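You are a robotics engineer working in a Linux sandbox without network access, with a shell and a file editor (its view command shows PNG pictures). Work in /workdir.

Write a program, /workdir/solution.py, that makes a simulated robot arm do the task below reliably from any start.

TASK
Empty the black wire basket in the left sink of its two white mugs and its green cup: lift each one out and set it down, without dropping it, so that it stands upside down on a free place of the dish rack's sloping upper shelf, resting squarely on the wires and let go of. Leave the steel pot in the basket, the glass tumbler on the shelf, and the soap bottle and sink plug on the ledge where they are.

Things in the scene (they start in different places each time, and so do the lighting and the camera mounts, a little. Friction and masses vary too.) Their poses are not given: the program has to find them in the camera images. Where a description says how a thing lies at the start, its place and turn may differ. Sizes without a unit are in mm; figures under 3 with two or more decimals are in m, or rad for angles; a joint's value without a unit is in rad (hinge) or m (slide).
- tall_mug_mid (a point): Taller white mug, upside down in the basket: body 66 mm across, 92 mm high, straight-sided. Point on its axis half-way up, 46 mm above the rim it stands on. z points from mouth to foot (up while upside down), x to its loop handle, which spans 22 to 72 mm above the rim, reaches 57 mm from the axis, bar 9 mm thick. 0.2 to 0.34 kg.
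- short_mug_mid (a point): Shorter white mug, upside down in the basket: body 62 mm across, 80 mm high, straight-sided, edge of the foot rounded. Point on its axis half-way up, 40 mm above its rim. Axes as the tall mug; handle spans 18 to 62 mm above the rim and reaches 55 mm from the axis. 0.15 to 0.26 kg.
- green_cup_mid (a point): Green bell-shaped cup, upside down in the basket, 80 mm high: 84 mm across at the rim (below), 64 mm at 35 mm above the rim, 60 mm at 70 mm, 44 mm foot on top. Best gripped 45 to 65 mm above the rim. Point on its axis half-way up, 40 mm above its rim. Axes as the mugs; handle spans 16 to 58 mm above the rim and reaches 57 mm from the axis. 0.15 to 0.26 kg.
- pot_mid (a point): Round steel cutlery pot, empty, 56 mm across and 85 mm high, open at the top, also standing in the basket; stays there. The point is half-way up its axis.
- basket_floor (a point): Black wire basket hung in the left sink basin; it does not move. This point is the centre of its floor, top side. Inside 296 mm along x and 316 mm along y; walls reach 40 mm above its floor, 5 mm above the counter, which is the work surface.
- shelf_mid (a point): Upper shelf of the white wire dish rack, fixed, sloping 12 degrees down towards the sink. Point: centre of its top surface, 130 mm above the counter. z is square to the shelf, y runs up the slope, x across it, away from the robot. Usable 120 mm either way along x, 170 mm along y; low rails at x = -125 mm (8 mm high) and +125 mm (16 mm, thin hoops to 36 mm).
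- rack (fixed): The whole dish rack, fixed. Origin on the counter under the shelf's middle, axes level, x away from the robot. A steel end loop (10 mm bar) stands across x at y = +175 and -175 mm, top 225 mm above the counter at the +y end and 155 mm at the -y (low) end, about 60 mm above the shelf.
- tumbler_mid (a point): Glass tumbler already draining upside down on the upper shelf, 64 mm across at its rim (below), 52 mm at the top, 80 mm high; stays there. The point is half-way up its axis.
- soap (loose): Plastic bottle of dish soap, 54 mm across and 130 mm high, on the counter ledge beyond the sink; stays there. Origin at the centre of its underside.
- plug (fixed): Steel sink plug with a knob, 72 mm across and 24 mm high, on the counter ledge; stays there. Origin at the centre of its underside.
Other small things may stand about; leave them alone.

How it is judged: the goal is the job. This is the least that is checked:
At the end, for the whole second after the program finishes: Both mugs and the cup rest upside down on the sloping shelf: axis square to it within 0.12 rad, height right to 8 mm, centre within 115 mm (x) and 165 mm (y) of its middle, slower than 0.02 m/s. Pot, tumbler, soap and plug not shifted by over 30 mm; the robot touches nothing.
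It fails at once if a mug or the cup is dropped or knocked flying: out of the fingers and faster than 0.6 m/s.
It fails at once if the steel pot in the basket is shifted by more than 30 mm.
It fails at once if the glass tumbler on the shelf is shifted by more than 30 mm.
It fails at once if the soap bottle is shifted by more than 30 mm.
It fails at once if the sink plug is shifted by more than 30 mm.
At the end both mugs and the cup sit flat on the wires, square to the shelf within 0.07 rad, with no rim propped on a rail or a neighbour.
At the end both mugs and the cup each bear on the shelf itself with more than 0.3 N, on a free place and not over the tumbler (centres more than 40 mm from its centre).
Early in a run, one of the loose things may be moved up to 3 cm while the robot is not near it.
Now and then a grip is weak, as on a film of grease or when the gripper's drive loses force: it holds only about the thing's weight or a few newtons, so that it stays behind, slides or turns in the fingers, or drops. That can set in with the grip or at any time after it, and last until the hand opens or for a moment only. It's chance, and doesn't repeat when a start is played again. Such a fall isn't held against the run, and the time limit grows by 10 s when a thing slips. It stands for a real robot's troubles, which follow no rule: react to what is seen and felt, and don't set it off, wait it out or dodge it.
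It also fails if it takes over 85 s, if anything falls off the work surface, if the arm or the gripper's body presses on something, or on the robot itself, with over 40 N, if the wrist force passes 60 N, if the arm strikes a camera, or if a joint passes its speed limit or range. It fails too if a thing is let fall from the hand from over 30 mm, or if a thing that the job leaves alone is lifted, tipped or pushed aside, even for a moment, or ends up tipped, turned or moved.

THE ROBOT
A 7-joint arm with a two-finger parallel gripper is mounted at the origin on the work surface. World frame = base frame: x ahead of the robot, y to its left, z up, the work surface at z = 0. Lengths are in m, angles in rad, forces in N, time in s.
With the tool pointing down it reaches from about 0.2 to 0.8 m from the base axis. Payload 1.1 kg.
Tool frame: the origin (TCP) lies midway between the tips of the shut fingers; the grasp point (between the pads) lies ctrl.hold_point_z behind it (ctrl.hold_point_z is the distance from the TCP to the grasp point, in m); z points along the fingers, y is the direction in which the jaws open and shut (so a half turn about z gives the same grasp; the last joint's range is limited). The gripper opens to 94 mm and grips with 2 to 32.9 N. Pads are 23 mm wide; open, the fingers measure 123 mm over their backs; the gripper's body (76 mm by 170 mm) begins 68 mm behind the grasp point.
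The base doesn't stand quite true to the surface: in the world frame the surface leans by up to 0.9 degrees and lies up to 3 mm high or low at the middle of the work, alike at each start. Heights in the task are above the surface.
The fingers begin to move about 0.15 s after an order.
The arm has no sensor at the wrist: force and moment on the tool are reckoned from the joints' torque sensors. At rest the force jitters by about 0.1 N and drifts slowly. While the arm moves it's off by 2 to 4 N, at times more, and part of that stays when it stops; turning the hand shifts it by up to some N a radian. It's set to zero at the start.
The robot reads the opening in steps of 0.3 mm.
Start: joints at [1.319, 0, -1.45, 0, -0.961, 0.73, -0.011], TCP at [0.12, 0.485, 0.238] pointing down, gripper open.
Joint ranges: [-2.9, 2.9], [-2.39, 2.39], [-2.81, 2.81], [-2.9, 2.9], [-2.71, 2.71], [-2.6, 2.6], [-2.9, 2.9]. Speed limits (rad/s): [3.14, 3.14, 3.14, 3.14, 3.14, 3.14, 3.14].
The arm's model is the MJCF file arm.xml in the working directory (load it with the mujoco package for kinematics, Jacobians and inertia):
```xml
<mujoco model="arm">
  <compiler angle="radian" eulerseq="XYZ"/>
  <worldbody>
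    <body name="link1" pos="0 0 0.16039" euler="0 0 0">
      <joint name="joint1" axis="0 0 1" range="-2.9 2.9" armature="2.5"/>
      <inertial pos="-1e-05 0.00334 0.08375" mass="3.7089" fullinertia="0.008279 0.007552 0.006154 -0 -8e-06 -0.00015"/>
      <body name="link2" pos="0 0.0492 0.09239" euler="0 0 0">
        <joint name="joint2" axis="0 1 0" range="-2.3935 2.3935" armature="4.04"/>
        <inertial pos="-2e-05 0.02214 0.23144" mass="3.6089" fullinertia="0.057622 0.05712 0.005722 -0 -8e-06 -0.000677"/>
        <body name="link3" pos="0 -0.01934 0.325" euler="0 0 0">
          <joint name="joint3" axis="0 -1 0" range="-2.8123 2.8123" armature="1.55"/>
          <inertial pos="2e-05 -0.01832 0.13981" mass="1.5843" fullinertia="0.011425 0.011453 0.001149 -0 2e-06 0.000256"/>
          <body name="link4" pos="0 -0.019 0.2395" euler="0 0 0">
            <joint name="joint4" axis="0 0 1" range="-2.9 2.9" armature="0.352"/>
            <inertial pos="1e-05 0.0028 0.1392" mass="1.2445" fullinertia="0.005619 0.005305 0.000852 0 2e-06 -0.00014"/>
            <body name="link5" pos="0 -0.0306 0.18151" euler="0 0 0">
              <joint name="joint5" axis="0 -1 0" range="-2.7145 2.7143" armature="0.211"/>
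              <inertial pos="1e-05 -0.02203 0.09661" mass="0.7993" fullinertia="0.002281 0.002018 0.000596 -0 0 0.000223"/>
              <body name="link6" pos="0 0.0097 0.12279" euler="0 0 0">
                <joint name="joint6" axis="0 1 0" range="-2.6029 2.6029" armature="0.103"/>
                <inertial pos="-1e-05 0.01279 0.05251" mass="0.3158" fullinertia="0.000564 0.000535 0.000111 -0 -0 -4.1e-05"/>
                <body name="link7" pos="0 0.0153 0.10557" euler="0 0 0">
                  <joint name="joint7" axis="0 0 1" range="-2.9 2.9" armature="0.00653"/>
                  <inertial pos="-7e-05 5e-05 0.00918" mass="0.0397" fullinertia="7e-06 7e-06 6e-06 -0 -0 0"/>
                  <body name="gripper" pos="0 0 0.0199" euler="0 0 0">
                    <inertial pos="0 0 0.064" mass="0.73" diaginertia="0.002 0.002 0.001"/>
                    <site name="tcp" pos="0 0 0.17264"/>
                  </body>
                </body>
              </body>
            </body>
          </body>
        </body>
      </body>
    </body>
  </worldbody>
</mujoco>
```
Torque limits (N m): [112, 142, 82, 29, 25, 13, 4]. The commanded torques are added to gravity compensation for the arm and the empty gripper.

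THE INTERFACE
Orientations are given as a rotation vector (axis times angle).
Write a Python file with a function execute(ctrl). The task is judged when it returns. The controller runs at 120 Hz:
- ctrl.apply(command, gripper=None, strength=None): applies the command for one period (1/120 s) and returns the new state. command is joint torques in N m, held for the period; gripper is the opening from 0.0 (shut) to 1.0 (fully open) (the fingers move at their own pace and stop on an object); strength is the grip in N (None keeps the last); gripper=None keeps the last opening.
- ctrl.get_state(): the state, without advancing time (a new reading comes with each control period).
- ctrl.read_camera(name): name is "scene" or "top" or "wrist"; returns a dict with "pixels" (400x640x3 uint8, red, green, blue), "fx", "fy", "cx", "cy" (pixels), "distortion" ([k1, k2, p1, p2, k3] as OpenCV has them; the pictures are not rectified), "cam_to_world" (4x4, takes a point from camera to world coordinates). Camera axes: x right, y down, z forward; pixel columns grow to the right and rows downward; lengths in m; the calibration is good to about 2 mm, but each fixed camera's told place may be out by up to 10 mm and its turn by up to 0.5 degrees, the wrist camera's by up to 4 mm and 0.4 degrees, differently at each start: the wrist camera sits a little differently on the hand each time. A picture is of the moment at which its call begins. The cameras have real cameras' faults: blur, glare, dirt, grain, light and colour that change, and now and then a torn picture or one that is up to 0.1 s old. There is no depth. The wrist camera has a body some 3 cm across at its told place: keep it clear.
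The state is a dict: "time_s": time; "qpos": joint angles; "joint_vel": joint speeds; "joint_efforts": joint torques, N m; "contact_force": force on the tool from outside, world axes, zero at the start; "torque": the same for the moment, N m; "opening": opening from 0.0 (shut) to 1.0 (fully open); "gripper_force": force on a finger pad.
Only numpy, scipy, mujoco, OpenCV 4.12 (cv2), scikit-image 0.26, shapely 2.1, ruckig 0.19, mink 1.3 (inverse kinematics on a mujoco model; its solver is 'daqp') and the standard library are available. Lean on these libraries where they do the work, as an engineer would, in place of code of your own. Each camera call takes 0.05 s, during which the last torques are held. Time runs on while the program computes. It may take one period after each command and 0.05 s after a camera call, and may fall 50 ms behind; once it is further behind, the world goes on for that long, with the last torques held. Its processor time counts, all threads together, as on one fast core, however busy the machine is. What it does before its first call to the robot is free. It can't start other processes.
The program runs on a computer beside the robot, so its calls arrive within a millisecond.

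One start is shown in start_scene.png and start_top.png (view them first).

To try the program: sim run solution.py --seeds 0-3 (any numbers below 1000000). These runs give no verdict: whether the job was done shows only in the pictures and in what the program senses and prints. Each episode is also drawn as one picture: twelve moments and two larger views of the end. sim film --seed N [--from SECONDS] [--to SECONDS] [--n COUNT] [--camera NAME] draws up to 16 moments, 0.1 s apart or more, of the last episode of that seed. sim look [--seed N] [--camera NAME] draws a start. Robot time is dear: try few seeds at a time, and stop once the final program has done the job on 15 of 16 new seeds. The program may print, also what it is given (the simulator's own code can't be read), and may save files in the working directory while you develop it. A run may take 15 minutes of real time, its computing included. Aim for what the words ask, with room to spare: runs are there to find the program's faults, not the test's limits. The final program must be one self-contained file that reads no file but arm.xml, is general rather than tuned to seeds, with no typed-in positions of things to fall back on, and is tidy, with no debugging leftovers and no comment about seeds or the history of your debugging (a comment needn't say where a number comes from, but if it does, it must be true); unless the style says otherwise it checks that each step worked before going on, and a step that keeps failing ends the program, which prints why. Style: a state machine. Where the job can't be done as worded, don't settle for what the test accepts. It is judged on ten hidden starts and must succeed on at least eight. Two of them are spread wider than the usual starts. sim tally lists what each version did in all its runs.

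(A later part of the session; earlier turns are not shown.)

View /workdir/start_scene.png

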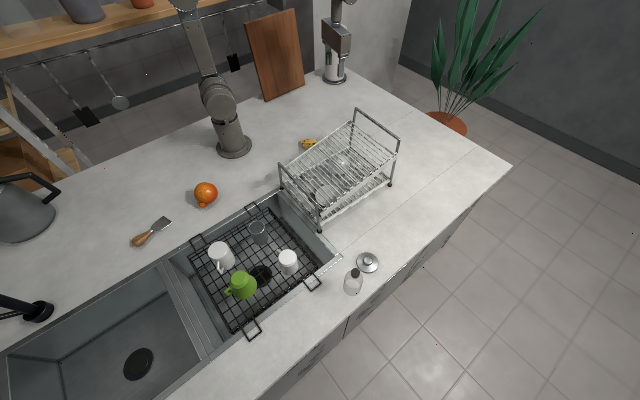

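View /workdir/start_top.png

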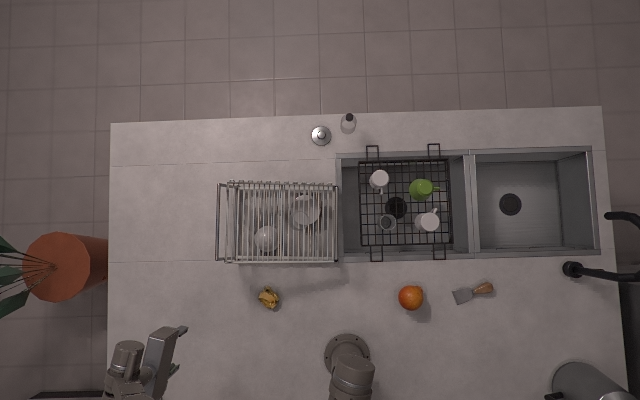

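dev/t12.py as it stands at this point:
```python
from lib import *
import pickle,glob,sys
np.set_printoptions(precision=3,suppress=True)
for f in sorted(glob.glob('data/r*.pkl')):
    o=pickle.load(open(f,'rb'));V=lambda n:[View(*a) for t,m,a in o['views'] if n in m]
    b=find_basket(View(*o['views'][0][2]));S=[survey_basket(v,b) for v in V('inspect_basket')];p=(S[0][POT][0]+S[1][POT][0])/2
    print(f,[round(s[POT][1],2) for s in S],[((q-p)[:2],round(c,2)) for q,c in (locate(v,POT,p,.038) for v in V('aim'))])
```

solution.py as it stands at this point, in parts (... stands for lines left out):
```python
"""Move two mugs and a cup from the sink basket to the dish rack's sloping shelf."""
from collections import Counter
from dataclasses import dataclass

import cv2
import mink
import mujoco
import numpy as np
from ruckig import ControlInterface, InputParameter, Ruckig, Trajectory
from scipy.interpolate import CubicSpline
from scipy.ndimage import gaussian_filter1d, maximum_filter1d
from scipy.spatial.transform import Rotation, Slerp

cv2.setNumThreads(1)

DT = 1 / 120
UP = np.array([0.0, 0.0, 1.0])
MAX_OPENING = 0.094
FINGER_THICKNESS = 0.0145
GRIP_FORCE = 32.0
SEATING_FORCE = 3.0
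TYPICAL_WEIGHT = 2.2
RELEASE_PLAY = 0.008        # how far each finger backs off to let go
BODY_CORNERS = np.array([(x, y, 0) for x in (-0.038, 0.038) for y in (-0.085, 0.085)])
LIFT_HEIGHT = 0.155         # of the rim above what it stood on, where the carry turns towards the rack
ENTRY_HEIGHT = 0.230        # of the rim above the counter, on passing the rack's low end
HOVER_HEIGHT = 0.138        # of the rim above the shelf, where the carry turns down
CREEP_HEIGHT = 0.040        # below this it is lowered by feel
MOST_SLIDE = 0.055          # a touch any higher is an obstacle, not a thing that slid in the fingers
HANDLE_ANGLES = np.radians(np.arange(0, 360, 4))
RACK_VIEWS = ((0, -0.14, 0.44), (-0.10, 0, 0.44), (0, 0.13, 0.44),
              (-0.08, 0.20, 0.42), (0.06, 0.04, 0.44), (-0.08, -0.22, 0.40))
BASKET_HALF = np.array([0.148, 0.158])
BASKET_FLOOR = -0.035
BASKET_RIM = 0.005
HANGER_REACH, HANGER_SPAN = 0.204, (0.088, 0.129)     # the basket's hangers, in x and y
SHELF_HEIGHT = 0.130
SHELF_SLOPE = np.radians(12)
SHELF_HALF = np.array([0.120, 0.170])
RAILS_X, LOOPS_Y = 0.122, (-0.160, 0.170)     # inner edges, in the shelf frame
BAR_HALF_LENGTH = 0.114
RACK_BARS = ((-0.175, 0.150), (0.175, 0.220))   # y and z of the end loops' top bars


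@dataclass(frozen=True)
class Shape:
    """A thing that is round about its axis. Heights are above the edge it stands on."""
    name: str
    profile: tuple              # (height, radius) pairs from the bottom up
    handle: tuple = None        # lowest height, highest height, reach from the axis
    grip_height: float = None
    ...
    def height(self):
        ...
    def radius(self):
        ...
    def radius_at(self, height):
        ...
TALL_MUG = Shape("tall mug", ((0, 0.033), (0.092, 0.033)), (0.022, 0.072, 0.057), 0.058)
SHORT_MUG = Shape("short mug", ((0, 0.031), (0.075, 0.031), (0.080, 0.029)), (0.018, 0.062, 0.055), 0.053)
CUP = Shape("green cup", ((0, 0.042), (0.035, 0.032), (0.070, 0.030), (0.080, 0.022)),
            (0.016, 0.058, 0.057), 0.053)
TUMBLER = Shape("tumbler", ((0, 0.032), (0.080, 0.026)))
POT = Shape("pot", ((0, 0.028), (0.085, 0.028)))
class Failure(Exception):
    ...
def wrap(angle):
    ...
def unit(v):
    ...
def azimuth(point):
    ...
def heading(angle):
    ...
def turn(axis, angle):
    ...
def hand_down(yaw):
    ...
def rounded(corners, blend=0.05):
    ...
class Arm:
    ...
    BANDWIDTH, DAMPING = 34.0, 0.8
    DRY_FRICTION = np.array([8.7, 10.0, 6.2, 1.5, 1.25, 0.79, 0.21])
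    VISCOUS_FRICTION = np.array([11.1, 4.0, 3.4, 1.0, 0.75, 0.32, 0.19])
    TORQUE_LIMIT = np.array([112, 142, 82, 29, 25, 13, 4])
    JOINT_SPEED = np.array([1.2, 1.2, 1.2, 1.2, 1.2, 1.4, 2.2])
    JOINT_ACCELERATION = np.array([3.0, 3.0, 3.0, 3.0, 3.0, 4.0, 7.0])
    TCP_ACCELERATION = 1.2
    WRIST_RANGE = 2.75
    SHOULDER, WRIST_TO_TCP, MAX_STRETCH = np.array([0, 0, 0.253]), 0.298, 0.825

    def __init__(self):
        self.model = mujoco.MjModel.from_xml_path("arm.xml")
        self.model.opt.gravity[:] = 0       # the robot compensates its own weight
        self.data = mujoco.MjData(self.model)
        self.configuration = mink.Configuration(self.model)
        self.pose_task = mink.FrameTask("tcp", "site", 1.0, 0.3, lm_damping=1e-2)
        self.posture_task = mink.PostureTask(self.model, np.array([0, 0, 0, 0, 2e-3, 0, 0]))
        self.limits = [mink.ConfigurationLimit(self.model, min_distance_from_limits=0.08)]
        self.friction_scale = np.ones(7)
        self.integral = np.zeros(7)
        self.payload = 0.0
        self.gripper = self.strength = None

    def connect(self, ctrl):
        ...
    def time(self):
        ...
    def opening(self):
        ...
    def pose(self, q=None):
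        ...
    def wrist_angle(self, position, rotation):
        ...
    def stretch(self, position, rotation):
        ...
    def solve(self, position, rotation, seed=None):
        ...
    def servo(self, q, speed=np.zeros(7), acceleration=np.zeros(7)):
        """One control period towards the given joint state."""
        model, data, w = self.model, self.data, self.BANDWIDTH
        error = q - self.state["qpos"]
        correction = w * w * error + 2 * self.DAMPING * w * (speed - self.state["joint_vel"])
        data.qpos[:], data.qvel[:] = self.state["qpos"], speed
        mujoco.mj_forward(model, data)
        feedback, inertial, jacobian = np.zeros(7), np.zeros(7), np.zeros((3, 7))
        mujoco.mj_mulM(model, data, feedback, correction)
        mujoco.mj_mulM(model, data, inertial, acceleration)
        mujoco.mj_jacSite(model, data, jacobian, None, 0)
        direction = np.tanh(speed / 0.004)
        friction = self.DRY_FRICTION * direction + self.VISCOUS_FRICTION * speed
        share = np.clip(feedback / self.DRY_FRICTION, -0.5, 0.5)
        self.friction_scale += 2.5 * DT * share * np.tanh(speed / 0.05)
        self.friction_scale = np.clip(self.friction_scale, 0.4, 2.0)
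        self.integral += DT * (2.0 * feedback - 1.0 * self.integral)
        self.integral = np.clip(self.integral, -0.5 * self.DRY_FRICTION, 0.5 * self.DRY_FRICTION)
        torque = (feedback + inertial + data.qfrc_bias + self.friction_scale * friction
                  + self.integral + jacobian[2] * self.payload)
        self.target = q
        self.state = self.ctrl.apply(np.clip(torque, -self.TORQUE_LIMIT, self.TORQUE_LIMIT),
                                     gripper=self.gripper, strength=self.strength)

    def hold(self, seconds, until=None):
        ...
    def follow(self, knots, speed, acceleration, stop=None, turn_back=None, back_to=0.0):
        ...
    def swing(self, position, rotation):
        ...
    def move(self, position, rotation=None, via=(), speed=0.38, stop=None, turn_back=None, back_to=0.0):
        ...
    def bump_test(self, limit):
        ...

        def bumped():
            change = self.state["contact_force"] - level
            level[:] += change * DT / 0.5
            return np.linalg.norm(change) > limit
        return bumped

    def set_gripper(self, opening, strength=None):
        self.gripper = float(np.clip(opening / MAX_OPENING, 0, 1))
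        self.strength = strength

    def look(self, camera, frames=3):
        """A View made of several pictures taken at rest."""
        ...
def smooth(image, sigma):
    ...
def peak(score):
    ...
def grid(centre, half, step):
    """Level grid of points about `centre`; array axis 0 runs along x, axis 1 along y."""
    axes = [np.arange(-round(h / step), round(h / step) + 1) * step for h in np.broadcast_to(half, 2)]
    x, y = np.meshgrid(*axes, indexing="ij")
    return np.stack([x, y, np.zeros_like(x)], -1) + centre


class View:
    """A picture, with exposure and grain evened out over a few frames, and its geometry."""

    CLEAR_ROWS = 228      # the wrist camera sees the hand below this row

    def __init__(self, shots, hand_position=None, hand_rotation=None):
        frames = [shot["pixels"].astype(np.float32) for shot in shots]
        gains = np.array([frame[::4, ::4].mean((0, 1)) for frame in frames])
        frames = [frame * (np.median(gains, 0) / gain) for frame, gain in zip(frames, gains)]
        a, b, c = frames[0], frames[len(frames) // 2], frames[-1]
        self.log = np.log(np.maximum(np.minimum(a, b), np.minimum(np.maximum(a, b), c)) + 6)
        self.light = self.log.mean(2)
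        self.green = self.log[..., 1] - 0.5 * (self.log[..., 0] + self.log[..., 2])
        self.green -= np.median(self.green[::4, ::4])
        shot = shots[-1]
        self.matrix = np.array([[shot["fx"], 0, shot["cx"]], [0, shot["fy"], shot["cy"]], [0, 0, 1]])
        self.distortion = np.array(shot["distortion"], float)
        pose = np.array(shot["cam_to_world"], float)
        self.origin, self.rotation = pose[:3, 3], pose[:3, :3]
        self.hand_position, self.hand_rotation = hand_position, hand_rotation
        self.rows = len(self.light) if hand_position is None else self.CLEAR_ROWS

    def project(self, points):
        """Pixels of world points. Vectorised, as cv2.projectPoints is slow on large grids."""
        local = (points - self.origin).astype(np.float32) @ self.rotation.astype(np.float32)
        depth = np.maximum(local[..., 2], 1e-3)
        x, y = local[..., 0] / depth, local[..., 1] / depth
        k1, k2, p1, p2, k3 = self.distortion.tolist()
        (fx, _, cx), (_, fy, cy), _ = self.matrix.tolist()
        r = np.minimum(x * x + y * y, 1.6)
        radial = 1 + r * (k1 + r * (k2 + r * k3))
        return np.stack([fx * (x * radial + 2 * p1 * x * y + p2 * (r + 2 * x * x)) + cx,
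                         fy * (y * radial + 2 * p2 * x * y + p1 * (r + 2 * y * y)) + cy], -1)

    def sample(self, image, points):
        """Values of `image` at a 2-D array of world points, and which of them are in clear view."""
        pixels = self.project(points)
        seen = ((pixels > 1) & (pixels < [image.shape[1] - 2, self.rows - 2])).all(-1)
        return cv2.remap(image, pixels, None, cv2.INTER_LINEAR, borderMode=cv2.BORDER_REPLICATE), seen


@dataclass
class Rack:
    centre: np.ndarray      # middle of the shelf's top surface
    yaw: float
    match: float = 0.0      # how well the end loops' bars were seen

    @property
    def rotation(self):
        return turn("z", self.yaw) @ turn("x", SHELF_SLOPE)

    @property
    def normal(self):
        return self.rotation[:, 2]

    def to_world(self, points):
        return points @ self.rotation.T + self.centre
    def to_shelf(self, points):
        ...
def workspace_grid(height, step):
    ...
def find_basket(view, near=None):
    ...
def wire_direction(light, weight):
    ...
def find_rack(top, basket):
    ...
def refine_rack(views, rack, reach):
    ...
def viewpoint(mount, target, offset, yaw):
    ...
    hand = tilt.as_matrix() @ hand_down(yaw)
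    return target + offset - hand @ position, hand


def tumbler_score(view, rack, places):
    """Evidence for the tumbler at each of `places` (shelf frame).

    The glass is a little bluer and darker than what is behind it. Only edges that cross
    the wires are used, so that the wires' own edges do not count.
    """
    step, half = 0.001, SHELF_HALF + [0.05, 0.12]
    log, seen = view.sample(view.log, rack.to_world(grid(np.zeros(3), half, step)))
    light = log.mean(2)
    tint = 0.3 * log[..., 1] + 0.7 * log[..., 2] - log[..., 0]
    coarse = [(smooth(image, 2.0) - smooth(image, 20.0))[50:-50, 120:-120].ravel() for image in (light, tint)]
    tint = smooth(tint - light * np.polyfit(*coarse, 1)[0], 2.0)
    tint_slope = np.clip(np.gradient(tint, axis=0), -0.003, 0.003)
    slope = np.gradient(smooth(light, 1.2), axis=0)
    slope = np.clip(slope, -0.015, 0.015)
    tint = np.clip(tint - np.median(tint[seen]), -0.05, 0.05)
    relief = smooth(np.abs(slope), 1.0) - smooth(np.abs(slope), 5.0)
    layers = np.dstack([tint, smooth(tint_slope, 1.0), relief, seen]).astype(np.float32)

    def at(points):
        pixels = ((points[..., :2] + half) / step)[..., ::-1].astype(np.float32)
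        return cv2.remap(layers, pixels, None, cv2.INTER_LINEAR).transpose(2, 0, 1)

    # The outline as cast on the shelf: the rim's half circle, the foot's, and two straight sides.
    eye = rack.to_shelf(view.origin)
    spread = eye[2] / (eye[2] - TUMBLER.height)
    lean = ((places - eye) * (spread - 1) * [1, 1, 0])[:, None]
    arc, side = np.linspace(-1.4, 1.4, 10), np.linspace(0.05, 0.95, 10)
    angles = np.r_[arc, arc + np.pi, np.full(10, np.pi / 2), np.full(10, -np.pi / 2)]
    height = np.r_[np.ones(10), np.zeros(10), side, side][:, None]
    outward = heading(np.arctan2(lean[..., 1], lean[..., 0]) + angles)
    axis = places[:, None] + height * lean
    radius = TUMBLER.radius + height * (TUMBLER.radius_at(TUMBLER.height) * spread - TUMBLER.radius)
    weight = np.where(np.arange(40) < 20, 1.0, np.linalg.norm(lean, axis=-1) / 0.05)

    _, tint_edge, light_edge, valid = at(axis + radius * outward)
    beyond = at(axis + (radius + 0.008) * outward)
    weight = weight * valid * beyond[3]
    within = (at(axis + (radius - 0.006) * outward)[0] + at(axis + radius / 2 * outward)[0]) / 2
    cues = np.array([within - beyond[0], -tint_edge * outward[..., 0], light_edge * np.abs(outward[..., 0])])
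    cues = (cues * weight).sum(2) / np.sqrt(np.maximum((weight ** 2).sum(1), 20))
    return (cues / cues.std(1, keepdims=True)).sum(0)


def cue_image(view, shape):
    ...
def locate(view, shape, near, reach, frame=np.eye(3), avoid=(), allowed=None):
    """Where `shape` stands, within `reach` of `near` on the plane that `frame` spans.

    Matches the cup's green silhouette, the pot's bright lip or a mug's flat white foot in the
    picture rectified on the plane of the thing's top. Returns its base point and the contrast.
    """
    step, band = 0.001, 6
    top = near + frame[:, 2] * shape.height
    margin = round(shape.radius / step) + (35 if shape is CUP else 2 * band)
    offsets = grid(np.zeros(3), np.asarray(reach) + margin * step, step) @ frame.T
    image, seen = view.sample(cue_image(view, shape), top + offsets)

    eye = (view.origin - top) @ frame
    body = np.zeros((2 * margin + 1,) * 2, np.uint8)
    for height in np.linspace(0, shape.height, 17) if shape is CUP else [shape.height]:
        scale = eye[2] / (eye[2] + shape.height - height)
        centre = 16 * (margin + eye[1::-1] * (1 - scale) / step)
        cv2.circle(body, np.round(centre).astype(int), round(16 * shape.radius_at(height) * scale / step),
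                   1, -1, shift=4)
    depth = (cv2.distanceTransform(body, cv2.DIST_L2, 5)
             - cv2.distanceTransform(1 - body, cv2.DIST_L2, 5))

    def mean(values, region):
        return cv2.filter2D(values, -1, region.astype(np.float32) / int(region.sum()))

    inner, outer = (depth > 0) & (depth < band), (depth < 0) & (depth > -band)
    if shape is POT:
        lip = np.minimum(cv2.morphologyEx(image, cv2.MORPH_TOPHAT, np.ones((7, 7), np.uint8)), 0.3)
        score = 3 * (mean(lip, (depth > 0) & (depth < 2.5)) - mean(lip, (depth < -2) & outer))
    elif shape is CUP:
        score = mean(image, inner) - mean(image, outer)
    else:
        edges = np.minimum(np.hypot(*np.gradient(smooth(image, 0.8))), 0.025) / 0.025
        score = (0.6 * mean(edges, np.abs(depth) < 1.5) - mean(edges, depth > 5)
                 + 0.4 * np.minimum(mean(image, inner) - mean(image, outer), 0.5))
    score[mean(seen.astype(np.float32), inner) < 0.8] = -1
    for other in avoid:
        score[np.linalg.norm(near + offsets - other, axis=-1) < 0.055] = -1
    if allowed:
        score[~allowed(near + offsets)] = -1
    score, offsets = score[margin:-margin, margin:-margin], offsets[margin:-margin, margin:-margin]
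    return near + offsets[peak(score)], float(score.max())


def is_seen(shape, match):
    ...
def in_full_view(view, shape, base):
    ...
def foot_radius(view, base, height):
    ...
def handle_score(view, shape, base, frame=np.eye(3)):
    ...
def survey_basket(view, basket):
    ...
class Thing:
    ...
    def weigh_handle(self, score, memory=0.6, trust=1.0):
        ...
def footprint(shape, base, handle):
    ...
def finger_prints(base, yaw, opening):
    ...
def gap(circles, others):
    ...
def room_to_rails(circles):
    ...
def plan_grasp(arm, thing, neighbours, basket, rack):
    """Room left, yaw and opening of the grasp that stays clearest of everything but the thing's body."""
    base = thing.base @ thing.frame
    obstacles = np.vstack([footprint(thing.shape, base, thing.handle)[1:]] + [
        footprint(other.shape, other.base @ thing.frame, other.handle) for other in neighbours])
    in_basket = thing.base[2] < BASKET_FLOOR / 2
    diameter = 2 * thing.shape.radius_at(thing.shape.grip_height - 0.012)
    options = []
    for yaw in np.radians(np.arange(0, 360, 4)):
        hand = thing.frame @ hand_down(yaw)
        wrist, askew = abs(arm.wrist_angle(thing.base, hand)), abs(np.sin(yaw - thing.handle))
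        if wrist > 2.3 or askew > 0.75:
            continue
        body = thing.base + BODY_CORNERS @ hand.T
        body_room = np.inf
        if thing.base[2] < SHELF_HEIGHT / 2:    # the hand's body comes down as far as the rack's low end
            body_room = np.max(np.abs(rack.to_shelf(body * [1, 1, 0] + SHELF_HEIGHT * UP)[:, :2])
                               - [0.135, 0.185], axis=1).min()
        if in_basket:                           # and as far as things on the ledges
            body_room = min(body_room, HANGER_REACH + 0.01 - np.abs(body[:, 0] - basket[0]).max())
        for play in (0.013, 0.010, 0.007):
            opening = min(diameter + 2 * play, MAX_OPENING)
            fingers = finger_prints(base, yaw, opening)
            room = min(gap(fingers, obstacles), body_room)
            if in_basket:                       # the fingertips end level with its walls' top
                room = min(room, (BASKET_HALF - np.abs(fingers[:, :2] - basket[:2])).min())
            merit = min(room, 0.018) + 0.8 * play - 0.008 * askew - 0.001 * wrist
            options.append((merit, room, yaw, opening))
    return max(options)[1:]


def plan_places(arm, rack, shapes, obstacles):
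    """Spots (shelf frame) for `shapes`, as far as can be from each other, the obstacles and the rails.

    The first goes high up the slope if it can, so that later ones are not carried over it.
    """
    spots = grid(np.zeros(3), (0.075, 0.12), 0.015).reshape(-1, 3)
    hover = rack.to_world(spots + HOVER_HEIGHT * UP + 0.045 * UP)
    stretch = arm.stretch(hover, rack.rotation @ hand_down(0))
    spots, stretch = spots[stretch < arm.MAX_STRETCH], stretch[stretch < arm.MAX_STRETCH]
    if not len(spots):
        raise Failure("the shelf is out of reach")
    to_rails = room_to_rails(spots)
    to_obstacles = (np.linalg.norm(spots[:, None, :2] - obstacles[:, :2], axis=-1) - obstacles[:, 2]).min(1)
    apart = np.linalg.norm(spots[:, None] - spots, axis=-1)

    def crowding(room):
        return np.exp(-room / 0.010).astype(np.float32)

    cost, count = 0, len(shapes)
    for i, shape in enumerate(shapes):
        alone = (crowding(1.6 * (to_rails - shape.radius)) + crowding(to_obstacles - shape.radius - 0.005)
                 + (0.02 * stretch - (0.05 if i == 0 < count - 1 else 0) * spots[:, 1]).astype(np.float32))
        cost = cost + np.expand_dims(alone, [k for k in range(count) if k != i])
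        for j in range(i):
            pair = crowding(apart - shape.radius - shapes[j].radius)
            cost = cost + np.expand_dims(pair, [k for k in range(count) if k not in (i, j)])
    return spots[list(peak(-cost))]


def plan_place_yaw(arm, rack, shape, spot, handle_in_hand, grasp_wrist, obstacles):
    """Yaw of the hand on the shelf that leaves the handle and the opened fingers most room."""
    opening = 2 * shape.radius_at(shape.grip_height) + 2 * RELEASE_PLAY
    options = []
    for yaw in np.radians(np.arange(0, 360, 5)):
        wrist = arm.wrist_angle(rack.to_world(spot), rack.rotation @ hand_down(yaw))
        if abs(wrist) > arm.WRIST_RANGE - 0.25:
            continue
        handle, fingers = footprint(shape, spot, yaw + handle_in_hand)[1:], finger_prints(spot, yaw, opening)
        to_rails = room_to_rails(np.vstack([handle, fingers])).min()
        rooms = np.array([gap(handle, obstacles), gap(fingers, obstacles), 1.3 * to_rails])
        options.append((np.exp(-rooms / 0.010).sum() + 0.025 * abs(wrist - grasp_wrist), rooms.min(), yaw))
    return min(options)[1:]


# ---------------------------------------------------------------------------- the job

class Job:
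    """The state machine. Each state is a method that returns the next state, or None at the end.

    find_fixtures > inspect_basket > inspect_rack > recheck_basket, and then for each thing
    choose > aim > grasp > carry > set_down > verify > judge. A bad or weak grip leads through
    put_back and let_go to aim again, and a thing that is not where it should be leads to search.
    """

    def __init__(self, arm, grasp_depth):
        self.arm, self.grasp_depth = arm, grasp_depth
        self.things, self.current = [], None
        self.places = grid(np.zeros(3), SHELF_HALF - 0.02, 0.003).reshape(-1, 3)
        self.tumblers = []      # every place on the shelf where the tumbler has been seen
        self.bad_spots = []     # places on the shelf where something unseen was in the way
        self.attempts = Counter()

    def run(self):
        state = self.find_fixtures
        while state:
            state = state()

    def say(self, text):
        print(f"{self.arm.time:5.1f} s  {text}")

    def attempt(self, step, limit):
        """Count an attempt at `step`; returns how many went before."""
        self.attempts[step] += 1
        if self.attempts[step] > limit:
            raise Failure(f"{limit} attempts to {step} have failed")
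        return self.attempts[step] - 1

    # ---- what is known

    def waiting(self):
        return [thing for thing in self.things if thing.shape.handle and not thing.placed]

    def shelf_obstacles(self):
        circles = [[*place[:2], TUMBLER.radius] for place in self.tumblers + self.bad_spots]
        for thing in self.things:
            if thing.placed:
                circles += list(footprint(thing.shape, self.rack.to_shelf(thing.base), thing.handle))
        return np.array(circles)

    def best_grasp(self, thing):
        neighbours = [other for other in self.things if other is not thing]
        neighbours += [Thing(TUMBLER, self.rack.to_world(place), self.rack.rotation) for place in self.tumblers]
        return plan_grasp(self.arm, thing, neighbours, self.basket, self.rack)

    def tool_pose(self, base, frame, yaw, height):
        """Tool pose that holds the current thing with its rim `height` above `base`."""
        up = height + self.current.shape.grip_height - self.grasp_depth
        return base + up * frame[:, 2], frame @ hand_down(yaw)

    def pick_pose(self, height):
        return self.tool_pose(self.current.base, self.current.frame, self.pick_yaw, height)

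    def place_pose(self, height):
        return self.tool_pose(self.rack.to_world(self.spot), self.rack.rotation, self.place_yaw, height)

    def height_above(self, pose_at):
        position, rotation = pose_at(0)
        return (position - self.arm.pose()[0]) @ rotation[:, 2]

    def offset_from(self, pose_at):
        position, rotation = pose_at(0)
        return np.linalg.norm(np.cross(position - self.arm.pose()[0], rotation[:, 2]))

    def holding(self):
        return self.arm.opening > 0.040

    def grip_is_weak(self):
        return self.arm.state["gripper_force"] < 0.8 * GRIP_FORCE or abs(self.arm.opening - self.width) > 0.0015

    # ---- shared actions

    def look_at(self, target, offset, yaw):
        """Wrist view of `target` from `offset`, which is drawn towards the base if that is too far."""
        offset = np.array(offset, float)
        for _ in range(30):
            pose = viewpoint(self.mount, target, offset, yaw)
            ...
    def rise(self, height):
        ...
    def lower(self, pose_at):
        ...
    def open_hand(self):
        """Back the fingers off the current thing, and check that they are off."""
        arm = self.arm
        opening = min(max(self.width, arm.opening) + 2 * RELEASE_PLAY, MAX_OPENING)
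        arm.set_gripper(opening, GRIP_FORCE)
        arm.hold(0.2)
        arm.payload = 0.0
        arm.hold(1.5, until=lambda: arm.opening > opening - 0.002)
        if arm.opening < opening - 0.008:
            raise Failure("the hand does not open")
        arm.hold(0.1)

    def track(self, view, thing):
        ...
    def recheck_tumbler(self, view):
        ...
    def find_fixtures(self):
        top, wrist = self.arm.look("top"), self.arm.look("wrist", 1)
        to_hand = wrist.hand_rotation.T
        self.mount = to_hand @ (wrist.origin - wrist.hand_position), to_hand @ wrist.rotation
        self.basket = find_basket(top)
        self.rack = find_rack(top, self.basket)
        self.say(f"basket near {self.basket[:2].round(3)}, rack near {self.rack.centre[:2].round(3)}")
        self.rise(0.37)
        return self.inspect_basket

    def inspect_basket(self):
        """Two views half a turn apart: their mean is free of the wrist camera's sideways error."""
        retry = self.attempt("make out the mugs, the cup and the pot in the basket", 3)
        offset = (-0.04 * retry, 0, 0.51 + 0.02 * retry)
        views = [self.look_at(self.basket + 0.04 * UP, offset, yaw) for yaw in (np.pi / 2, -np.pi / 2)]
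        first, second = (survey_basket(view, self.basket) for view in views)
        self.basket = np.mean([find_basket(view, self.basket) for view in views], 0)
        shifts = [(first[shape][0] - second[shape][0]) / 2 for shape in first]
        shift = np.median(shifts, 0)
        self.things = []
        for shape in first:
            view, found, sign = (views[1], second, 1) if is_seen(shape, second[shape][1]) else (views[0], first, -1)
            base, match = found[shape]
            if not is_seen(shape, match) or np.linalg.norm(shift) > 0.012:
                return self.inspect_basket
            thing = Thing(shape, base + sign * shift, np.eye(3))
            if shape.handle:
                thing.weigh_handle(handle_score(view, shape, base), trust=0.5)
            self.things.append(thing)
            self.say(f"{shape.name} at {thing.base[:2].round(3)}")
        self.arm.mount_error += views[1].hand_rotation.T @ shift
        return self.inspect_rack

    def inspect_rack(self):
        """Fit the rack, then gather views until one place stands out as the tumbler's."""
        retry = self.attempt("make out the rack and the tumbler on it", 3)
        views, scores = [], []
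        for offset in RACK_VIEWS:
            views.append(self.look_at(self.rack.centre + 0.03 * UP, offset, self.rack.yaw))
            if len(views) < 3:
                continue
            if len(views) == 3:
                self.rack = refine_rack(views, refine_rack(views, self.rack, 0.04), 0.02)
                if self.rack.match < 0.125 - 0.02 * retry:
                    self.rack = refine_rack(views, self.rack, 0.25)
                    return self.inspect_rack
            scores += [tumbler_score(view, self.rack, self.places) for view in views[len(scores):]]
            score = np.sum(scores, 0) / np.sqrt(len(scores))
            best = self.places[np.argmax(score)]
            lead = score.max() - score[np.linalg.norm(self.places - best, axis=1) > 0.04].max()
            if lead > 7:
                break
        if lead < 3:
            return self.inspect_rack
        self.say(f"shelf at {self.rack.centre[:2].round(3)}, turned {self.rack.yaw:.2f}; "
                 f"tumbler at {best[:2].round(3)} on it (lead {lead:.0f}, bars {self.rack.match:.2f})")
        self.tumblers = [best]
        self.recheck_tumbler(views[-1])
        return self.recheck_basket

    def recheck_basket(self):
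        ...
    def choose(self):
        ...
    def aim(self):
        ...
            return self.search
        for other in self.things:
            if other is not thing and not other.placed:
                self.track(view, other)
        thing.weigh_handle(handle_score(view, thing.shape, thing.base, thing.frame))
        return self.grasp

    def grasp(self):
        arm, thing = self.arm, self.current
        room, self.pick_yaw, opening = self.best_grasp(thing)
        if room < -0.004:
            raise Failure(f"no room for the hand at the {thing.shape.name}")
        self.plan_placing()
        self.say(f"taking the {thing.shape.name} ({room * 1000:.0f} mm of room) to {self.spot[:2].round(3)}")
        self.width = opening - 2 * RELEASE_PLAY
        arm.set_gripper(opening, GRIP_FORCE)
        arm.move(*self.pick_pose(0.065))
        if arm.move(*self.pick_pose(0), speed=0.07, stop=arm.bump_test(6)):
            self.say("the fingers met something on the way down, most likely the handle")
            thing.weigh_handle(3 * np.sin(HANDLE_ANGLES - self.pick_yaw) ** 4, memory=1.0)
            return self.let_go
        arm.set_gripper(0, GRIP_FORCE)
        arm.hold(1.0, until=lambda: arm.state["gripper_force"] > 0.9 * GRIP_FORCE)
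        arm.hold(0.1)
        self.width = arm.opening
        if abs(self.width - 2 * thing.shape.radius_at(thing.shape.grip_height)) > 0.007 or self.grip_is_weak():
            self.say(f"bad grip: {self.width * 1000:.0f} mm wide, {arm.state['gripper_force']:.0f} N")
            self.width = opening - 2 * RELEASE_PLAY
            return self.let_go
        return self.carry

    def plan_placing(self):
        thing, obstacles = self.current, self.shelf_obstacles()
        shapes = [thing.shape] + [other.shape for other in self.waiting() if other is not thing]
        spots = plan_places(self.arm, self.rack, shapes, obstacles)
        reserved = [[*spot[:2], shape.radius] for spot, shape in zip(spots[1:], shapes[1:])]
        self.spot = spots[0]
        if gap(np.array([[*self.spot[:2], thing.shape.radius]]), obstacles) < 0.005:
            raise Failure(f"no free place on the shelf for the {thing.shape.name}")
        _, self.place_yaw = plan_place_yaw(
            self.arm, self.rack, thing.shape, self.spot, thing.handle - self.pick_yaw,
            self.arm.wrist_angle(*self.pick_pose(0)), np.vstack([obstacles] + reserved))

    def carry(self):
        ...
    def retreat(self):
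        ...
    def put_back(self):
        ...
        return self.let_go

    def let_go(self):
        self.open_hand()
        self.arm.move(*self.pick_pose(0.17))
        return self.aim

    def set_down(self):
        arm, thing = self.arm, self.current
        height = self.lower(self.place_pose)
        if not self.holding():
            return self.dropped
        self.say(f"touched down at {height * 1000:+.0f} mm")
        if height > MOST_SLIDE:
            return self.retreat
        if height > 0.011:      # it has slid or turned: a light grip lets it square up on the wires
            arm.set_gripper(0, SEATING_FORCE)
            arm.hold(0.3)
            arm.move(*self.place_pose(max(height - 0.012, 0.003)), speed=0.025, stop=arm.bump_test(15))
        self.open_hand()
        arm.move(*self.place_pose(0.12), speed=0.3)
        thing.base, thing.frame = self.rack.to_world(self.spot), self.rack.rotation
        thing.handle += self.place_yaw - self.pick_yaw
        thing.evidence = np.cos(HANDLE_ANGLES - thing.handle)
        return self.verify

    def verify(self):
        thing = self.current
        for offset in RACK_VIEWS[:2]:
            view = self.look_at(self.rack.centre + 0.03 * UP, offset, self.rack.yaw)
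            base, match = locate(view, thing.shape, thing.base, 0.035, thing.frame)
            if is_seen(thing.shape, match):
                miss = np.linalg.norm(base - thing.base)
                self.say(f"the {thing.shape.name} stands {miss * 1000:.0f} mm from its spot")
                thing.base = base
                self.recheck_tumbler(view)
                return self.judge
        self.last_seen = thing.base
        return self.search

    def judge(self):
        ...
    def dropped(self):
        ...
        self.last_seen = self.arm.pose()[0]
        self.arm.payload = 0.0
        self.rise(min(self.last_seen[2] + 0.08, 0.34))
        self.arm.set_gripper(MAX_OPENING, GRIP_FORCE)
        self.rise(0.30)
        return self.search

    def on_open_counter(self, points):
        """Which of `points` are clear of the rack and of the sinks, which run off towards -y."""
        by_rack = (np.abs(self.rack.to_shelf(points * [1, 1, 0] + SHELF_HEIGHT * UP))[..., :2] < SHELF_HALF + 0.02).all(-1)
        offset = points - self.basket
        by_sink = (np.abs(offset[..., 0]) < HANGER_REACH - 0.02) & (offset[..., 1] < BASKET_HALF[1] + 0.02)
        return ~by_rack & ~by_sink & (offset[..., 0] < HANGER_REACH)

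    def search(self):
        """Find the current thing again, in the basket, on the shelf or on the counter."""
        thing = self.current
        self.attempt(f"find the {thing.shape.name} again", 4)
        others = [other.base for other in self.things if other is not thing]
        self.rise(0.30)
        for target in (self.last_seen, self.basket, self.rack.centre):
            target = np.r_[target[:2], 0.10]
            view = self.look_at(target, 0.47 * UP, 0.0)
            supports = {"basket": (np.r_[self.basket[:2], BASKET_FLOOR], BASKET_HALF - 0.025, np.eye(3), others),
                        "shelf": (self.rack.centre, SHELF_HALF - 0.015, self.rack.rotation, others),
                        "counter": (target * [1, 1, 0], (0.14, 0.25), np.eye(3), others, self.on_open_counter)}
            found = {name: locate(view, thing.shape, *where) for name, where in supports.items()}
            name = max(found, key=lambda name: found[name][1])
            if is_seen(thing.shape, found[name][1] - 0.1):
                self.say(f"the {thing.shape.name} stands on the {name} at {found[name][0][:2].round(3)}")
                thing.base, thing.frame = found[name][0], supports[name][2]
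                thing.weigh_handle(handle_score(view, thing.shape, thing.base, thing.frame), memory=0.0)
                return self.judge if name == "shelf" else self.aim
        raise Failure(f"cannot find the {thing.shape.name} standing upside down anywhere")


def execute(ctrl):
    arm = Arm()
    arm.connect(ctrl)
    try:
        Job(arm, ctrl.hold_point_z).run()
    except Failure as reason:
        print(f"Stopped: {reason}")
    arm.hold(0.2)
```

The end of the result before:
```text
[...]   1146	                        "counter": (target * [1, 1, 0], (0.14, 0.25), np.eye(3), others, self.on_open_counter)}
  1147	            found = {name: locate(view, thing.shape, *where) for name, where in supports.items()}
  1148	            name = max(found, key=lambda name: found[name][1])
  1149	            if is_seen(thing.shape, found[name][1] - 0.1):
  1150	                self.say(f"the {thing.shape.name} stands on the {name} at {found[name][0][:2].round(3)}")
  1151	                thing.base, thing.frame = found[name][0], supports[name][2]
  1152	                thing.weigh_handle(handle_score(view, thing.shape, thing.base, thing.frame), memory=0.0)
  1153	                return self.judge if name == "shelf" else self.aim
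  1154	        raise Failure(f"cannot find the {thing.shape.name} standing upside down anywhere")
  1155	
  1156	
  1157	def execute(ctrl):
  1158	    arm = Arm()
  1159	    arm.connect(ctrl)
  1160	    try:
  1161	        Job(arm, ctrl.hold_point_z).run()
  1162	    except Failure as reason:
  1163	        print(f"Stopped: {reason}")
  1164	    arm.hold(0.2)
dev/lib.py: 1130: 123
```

```bash
cd /workdir; python3 - <<'E'
s=open('solution.py').read()
def rep(a,b):
    global s
    assert s.count(a)==1,(s.count(a),a); s=s.replace(a,b)
rep('''"""Move two mugs and a cup from the sink basket to the dish rack's sloping shelf."""''','''"""Move two mugs and a cup from the sink basket to the dish rack's sloping shelf.

The overhead camera finds the basket and the rack roughly, and the wrist camera measures them,
the crockery and the tumbler. Each piece is gripped from above across its body, carried with the
hand tilting to the slope, and lowered by feel. Job, at the end, is the state machine.
Lengths are in m, angles in rad, forces in N.
"""''')
a=s.index("MAX_OPENING = "); b=s.index("@dataclass(frozen=True)")
s=s[:a]+'''
# The hand
MAX_OPENING = 0.094
FINGER_THICKNESS = 0.0145
BODY_CORNERS = np.array([(x, y, 0) for x in (-0.038, 0.038) for y in (-0.085, 0.085)])
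GRIP_FORCE = 32.0
SEATING_FORCE = 3.0
RELEASE_PLAY = 0.008        # how far each finger backs off to let go

# The carry
TYPICAL_WEIGHT = 2.2
LIFT_HEIGHT = 0.155         # of the rim above what it stood on, where the carry turns towards the rack
ENTRY_HEIGHT = 0.230        # of the rim above the counter, on passing the rack's low end
HOVER_HEIGHT = 0.138        # of the rim above the shelf, where the carry turns down
CREEP_HEIGHT = 0.040        # below this it is lowered by feel
MOST_SLIDE = 0.055          # a touch any higher is an obstacle, not a thing that slid in the fingers

# The basket, about its centre
BASKET_HALF = np.array([0.148, 0.158])
BASKET_FLOOR, BASKET_RIM = -0.035, 0.005
HANGER_REACH, HANGER_SPAN = 0.204, (0.088, 0.129)   # its four hangers, in x and in y

# The rack, about its centre
SHELF_HEIGHT = 0.130
SHELF_SLOPE = np.radians(12)
SHELF_HALF = np.array([0.120, 0.170])
RAILS_X, LOOPS_Y = 0.122, (-0.160, 0.170)           # inner edges, in the shelf frame
RACK_BARS = ((-0.175, 0.150), (0.175, 0.220))       # y and z of the end loops' top bars
BAR_HALF_LENGTH = 0.114
RACK_VIEWS = ((0, -0.14, 0.44), (-0.10, 0, 0.44), (0, 0.13, 0.44),      # places for the wrist camera
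              (-0.08, 0.20, 0.42), (0.06, 0.04, 0.44), (-0.08, -0.22, 0.40))

HANDLE_ANGLES = np.radians(np.arange(0, 360, 4))


'''+s[b:]
rep('''    @property
    def normal(self):
        return self.rotation[:, 2]

''','')
rep("    def __init__(self):\n        self.model","    def __init__(self, ctrl):\n        self.model")
rep('''        self.gripper = self.strength = None

    def connect(self, ctrl):
        self.ctrl''','''        self.gripper = self.strength = None
        self.ctrl''')
rep("    arm = Arm()\n    arm.connect(ctrl)\n","    arm = Arm(ctrl)\n")
rep("def set_gripper(self, opening, strength=None):","def set_gripper(self, opening, strength=GRIP_FORCE):")
s=s.replace(", GRIP_FORCE)",")")
rep("2.0 * feedback - 1.0 * self.integral","2.0 * feedback - self.integral")
rep("        self.friction_scale += 2.5 * DT * share * np.tanh(speed / 0.05)\n","        self.friction_scale += 2.5 * DT * share * np.tanh(speed / 0.05)     # learnt while moving\n")
rep('''    The glass is a little bluer and darker than what is behind it. Only edges that cross
    the wires are used, so that the wires' own edges do not count.''','''    The glass is a little bluer than what is behind it, and has a faint outline. Only edges that
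    cross the wires are used, so that the wires' own edges do not count.''')
rep('''    slope = np.gradient(smooth(light, 1.2), axis=0)
    slope = np.clip(slope, -0.015, 0.015)
''','''    slope = np.minimum(np.abs(np.gradient(smooth(light, 1.2), axis=0)), 0.015)
''')
rep("relief = smooth(np.abs(slope), 1.0) - smooth(np.abs(slope), 5.0)","relief = smooth(slope, 1.0) - smooth(slope, 5.0)")
rep("Returns its base point and the contrast.","Returns its base point and how well it\n    matches. Places next to the points `avoid`, or not `allowed`, are passed over.")
rep("askew > 0.75","askew > 0.8")
rep('''        if in_basket:                           # and as far as things on the ledges
            body_room = min(body_room, HANGER_REACH + 0.01 - np.abs(body[:, 0] - basket[0]).max())
''','''        to_ledges = HANGER_REACH + 0.01 - np.abs(body[:, 0] - basket[0]).max()
''')
rep('''            if in_basket:                       # the fingertips end level with its walls' top
                room = min(room, (BASKET_HALF - np.abs(fingers[:, :2] - basket[:2])).min())
''','''            if in_basket:       # fingertips over its walls and the body over a ledge are only unwelcome
                to_edges = min(to_ledges, (BASKET_HALF - np.abs(fingers[:, :2] - basket[:2])).min())
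                room = min(room, max(to_edges, 0.2 * to_edges))
''')
rep("spots + HOVER_HEIGHT * UP + 0.045 * UP","spots + (HOVER_HEIGHT + 0.8 * shapes[0].grip_height) * UP")
rep('''        alone = (crowding(1.6 * (to_rails - shape.radius)) + crowding(to_obstacles - shape.radius - 0.005)
                 + (0.02 * stretch - (0.05 if i == 0 < count - 1 else 0) * spots[:, 1]).astype(np.float32))
''','''        alone = crowding(1.6 * (to_rails - shape.radius)) + crowding(to_obstacles - shape.radius - 0.005)
        alone += 0.02 * stretch
        if i == 0 and count > 1:
            alone -= 0.05 * spots[:, 1]
''')
rep("abs(wrist - grasp_wrist), rooms.min(), yaw))\n    return min(options)[1:]","abs(wrist - grasp_wrist), yaw))\n    return min(options)[1]")
rep("_, self.place_yaw = plan_place_yaw","self.place_yaw = plan_place_yaw")
rep('''        self.things, self.current = [], None
        self.places = grid(np.zeros(3), SHELF_HALF - 0.02, 0.003).reshape(-1, 3)
''','''        self.mount = self.basket = self.rack = None
        self.things, self.current = [], None
        self.pick_yaw = self.place_yaw = self.spot = self.width = self.last_seen = None    # of the current thing
        self.places = grid(np.zeros(3), SHELF_HALF - 0.02, 0.003).reshape(-1, 3)    # where the tumbler may be
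''')
a=s.index("        shifts = [(first"); b=s.index("            thing = Thing(shape, base + sign")
s=s[:a]+'''        shifts = np.array([(first[shape][0] - second[shape][0]) / 2 for shape in first
                           if is_seen(shape, min(first[shape][1], second[shape][1]))])
        if len(shifts) < 2 or np.linalg.norm(shifts, axis=1).max() > 0.010:
            return self.inspect_basket
        shift = np.median(shifts, 0)
        self.things = []
        for shape in first:
            view, found, sign = (views[1], second, 1) if is_seen(shape, second[shape][1]) else (views[0], first, -1)
            base, match = found[shape]
            if not is_seen(shape, match):
                return self.inspect_basket
'''+s[b:]
rep('''f"tumbler at {best[:2].round(3)} on it (lead {lead:.0f}, bars {self.rack.match:.2f})")''','''f"tumbler at {best[:2].round(3)} on it")''')
rep('''        self.say(f"touched down at {height * 1000:+.0f} mm")''','''        self.say(f"lowered to {height * 1000:+.0f} mm from the expected height")''')
rep('''        by_rack = (np.abs(self.rack.to_shelf(points * [1, 1, 0] + SHELF_HEIGHT * UP))[..., :2] < SHELF_HALF + 0.02).all(-1)
''','''        on_shelf = self.rack.to_shelf(points * [1, 1, 0] + SHELF_HEIGHT * UP)
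        by_rack = (np.abs(on_shelf[..., :2]) < SHELF_HALF + 0.02).all(-1)
''')
rep("    def grasp(self):\n",'    def grasp(self):\n        """Reach down by feel, shut the hand, and check the width and force of the grip."""\n')
rep("    def set_down(self):\n",'    def set_down(self):\n        """Lower the thing onto the wires, let go of it and withdraw along its axis."""\n')
rep("    def verify(self):\n",'    def verify(self):\n        """Look whether the thing stands where it was put."""\n')
# keep the shared helpers out of the list of states
for name,nxt in (("plan_placing","    def carry"),("on_open_counter","    def search")):
    a=s.index("    def "+name); b=s.index(nxt); blk=s[a:b]; s=s[:a]+s[b:]
    s=s.replace("    # ---- shared actions\n",blk+"    # ---- shared actions\n")
open('solution.py','w').write(s)
E
cp solution.py dev/lib.py; awk 'length>120{print FNR}' solution.py
cat > dev/t13.py <<'E'
from lib import *
import pickle,glob
np.set_printoptions(precision=3,suppress=True)
for f in sorted(glob.glob('data/r*.pkl')):
    o=pickle.load(open(f,'rb'));V=lambda n:[View(*a) for t,m,a in o['views'] if n in m]
    top=View(*o['views'][0][2]);b=find_basket(top);r=find_rack(top,b);e=[]
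    for ang in (-.25,.25):
        v=View(*o['views'][0][2]);R=turn('z',ang-r.yaw);v.origin=R@(v.origin-r.centre)+r.centre;v.rotation=R@v.rotation
        q=find_rack(v,R@(b-r.centre)+r.centre);e.append(np.r_[(q.centre-r.centre)[:2],q.yaw-ang])
    S=[survey_basket(v,b) for v in V('inspect_basket')[:2]]
    d=[np.linalg.norm(S[0][s][0]-S[1][s][0])/2 for s in S[0]]
    R=V('inspect_rack')[:3];print(f[5:],e[0],e[1],'shift',np.array(d),'minmatch',min(min(c for _,c in s.values()) for s in S).__round__(2),'bars %.2f'%refine_rack(R,refine_rack(R,r,.04),.02).match)
E
python3 dev/t13.py
```

```text
r2146228.pkl [-0.     0.     0.001] [-0.001  0.    -0.006] shift [0.001 0.001 0.001 0.001] minmatch 0.41 bars 0.19
r2147370.pkl [0.002 0.002 0.004] [ 0.    -0.    -0.002] shift [0.005 0.004 0.005 0.005] minmatch 0.28 bars 0.18
r2147413.pkl [0.    0.    0.001] [-0.    -0.    -0.003] shift [0.004 0.004 0.004 0.004] minmatch 0.48 bars 0.17
r2147415.pkl [0.001 0.    0.001] [-0.001  0.    -0.007] shift [0.002 0.001 0.001 0.002] minmatch 0.39 bars 0.18
r2147416.pkl [ 0.001 -0.001  0.003] [ 0.    -0.    -0.001] shift [0.003 0.003 0.003 0.003] minmatch 0.43 bars 0.18
r2150312.pkl [0.001 0.    0.01 ] [-0.006 -0.003 -0.021] shift [0.004 0.004 0.003 0.004] minmatch 0.4 bars 0.20
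r2150329.pkl [0.001 0.002 0.002] [0.    0.    0.001] shift [0.002 0.001 0.001 0.001] minmatch 0.41 bars 0.18
r2151176.pkl [0.001 0.    0.007] [-0.001  0.    -0.004] shift [0.003 0.003 0.003 0.002] minmatch 0.34 bars 0.17
r2151196.pkl [0.001 0.    0.003] [ 0.     0.001 -0.   ] shift [0.003 0.003 0.003 0.003] minmatch 0.4 bars 0.16
r2151323.pkl [0.    0.    0.009] [ 0.    -0.     0.004] shift [0.005 0.004 0.005 0.006] minmatch 0.32 bars 0.17
r2151559.pkl [ 0.004 -0.001  0.013] [-0.001  0.    -0.021] shift [0.003 0.003 0.002 0.003] minmatch 0.55 bars 0.10
r2151655.pkl [ 0.002 -0.     0.011] [-0.003 -0.001 -0.01 ] shift [0.001 0.001 0.002 0.001] minmatch 0.43 bars 0.08
r2152088.pkl [-0. -0. -0.] [ 0.    -0.    -0.004] shift [0.002 0.002 0.001 0.001] minmatch 0.54 bars 0.15
r2152091.pkl [ 0.    -0.001  0.001] [ 0.     0.    -0.002] shift [0.002 0.002 0.002 0.002] minmatch 0.35 bars 0.17
r2152176.pkl [-0.     0.     0.007] [-0.001 -0.001 -0.008] shift [0.003 0.002 0.003 0.002] minmatch 0.49 bars 0.18
r2154880.pkl [0.    0.    0.009] [ 0.    -0.     0.004] shift [0.006 0.005 0.005 0.005] minmatch 0.38 bars 0.17
r2154935.pkl [ 0.002 -0.     0.011] [-0.003 -0.001 -0.01 ] shift [0.002 0.002 0.001 0.001] minmatch 0.42 bars 0.17
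r2155668.pkl [ 0.004 -0.001  0.013] [-0.001  0.    -0.021] shift [0.003 0.003 0.003 0.003] minmatch 0.54 bars 0.16
r2157027.pkl [0.001 0.    0.005] [-0.003  0.    -0.017] shift [0.001 0.002 0.    0.001] minmatch 0.37 bars 0.17
r2158841.pkl [0.001 0.    0.005] [-0.003  0.    -0.017] shift [0.001 0.002 0.    0.001] minmatch 0.37 bars 0.17
```

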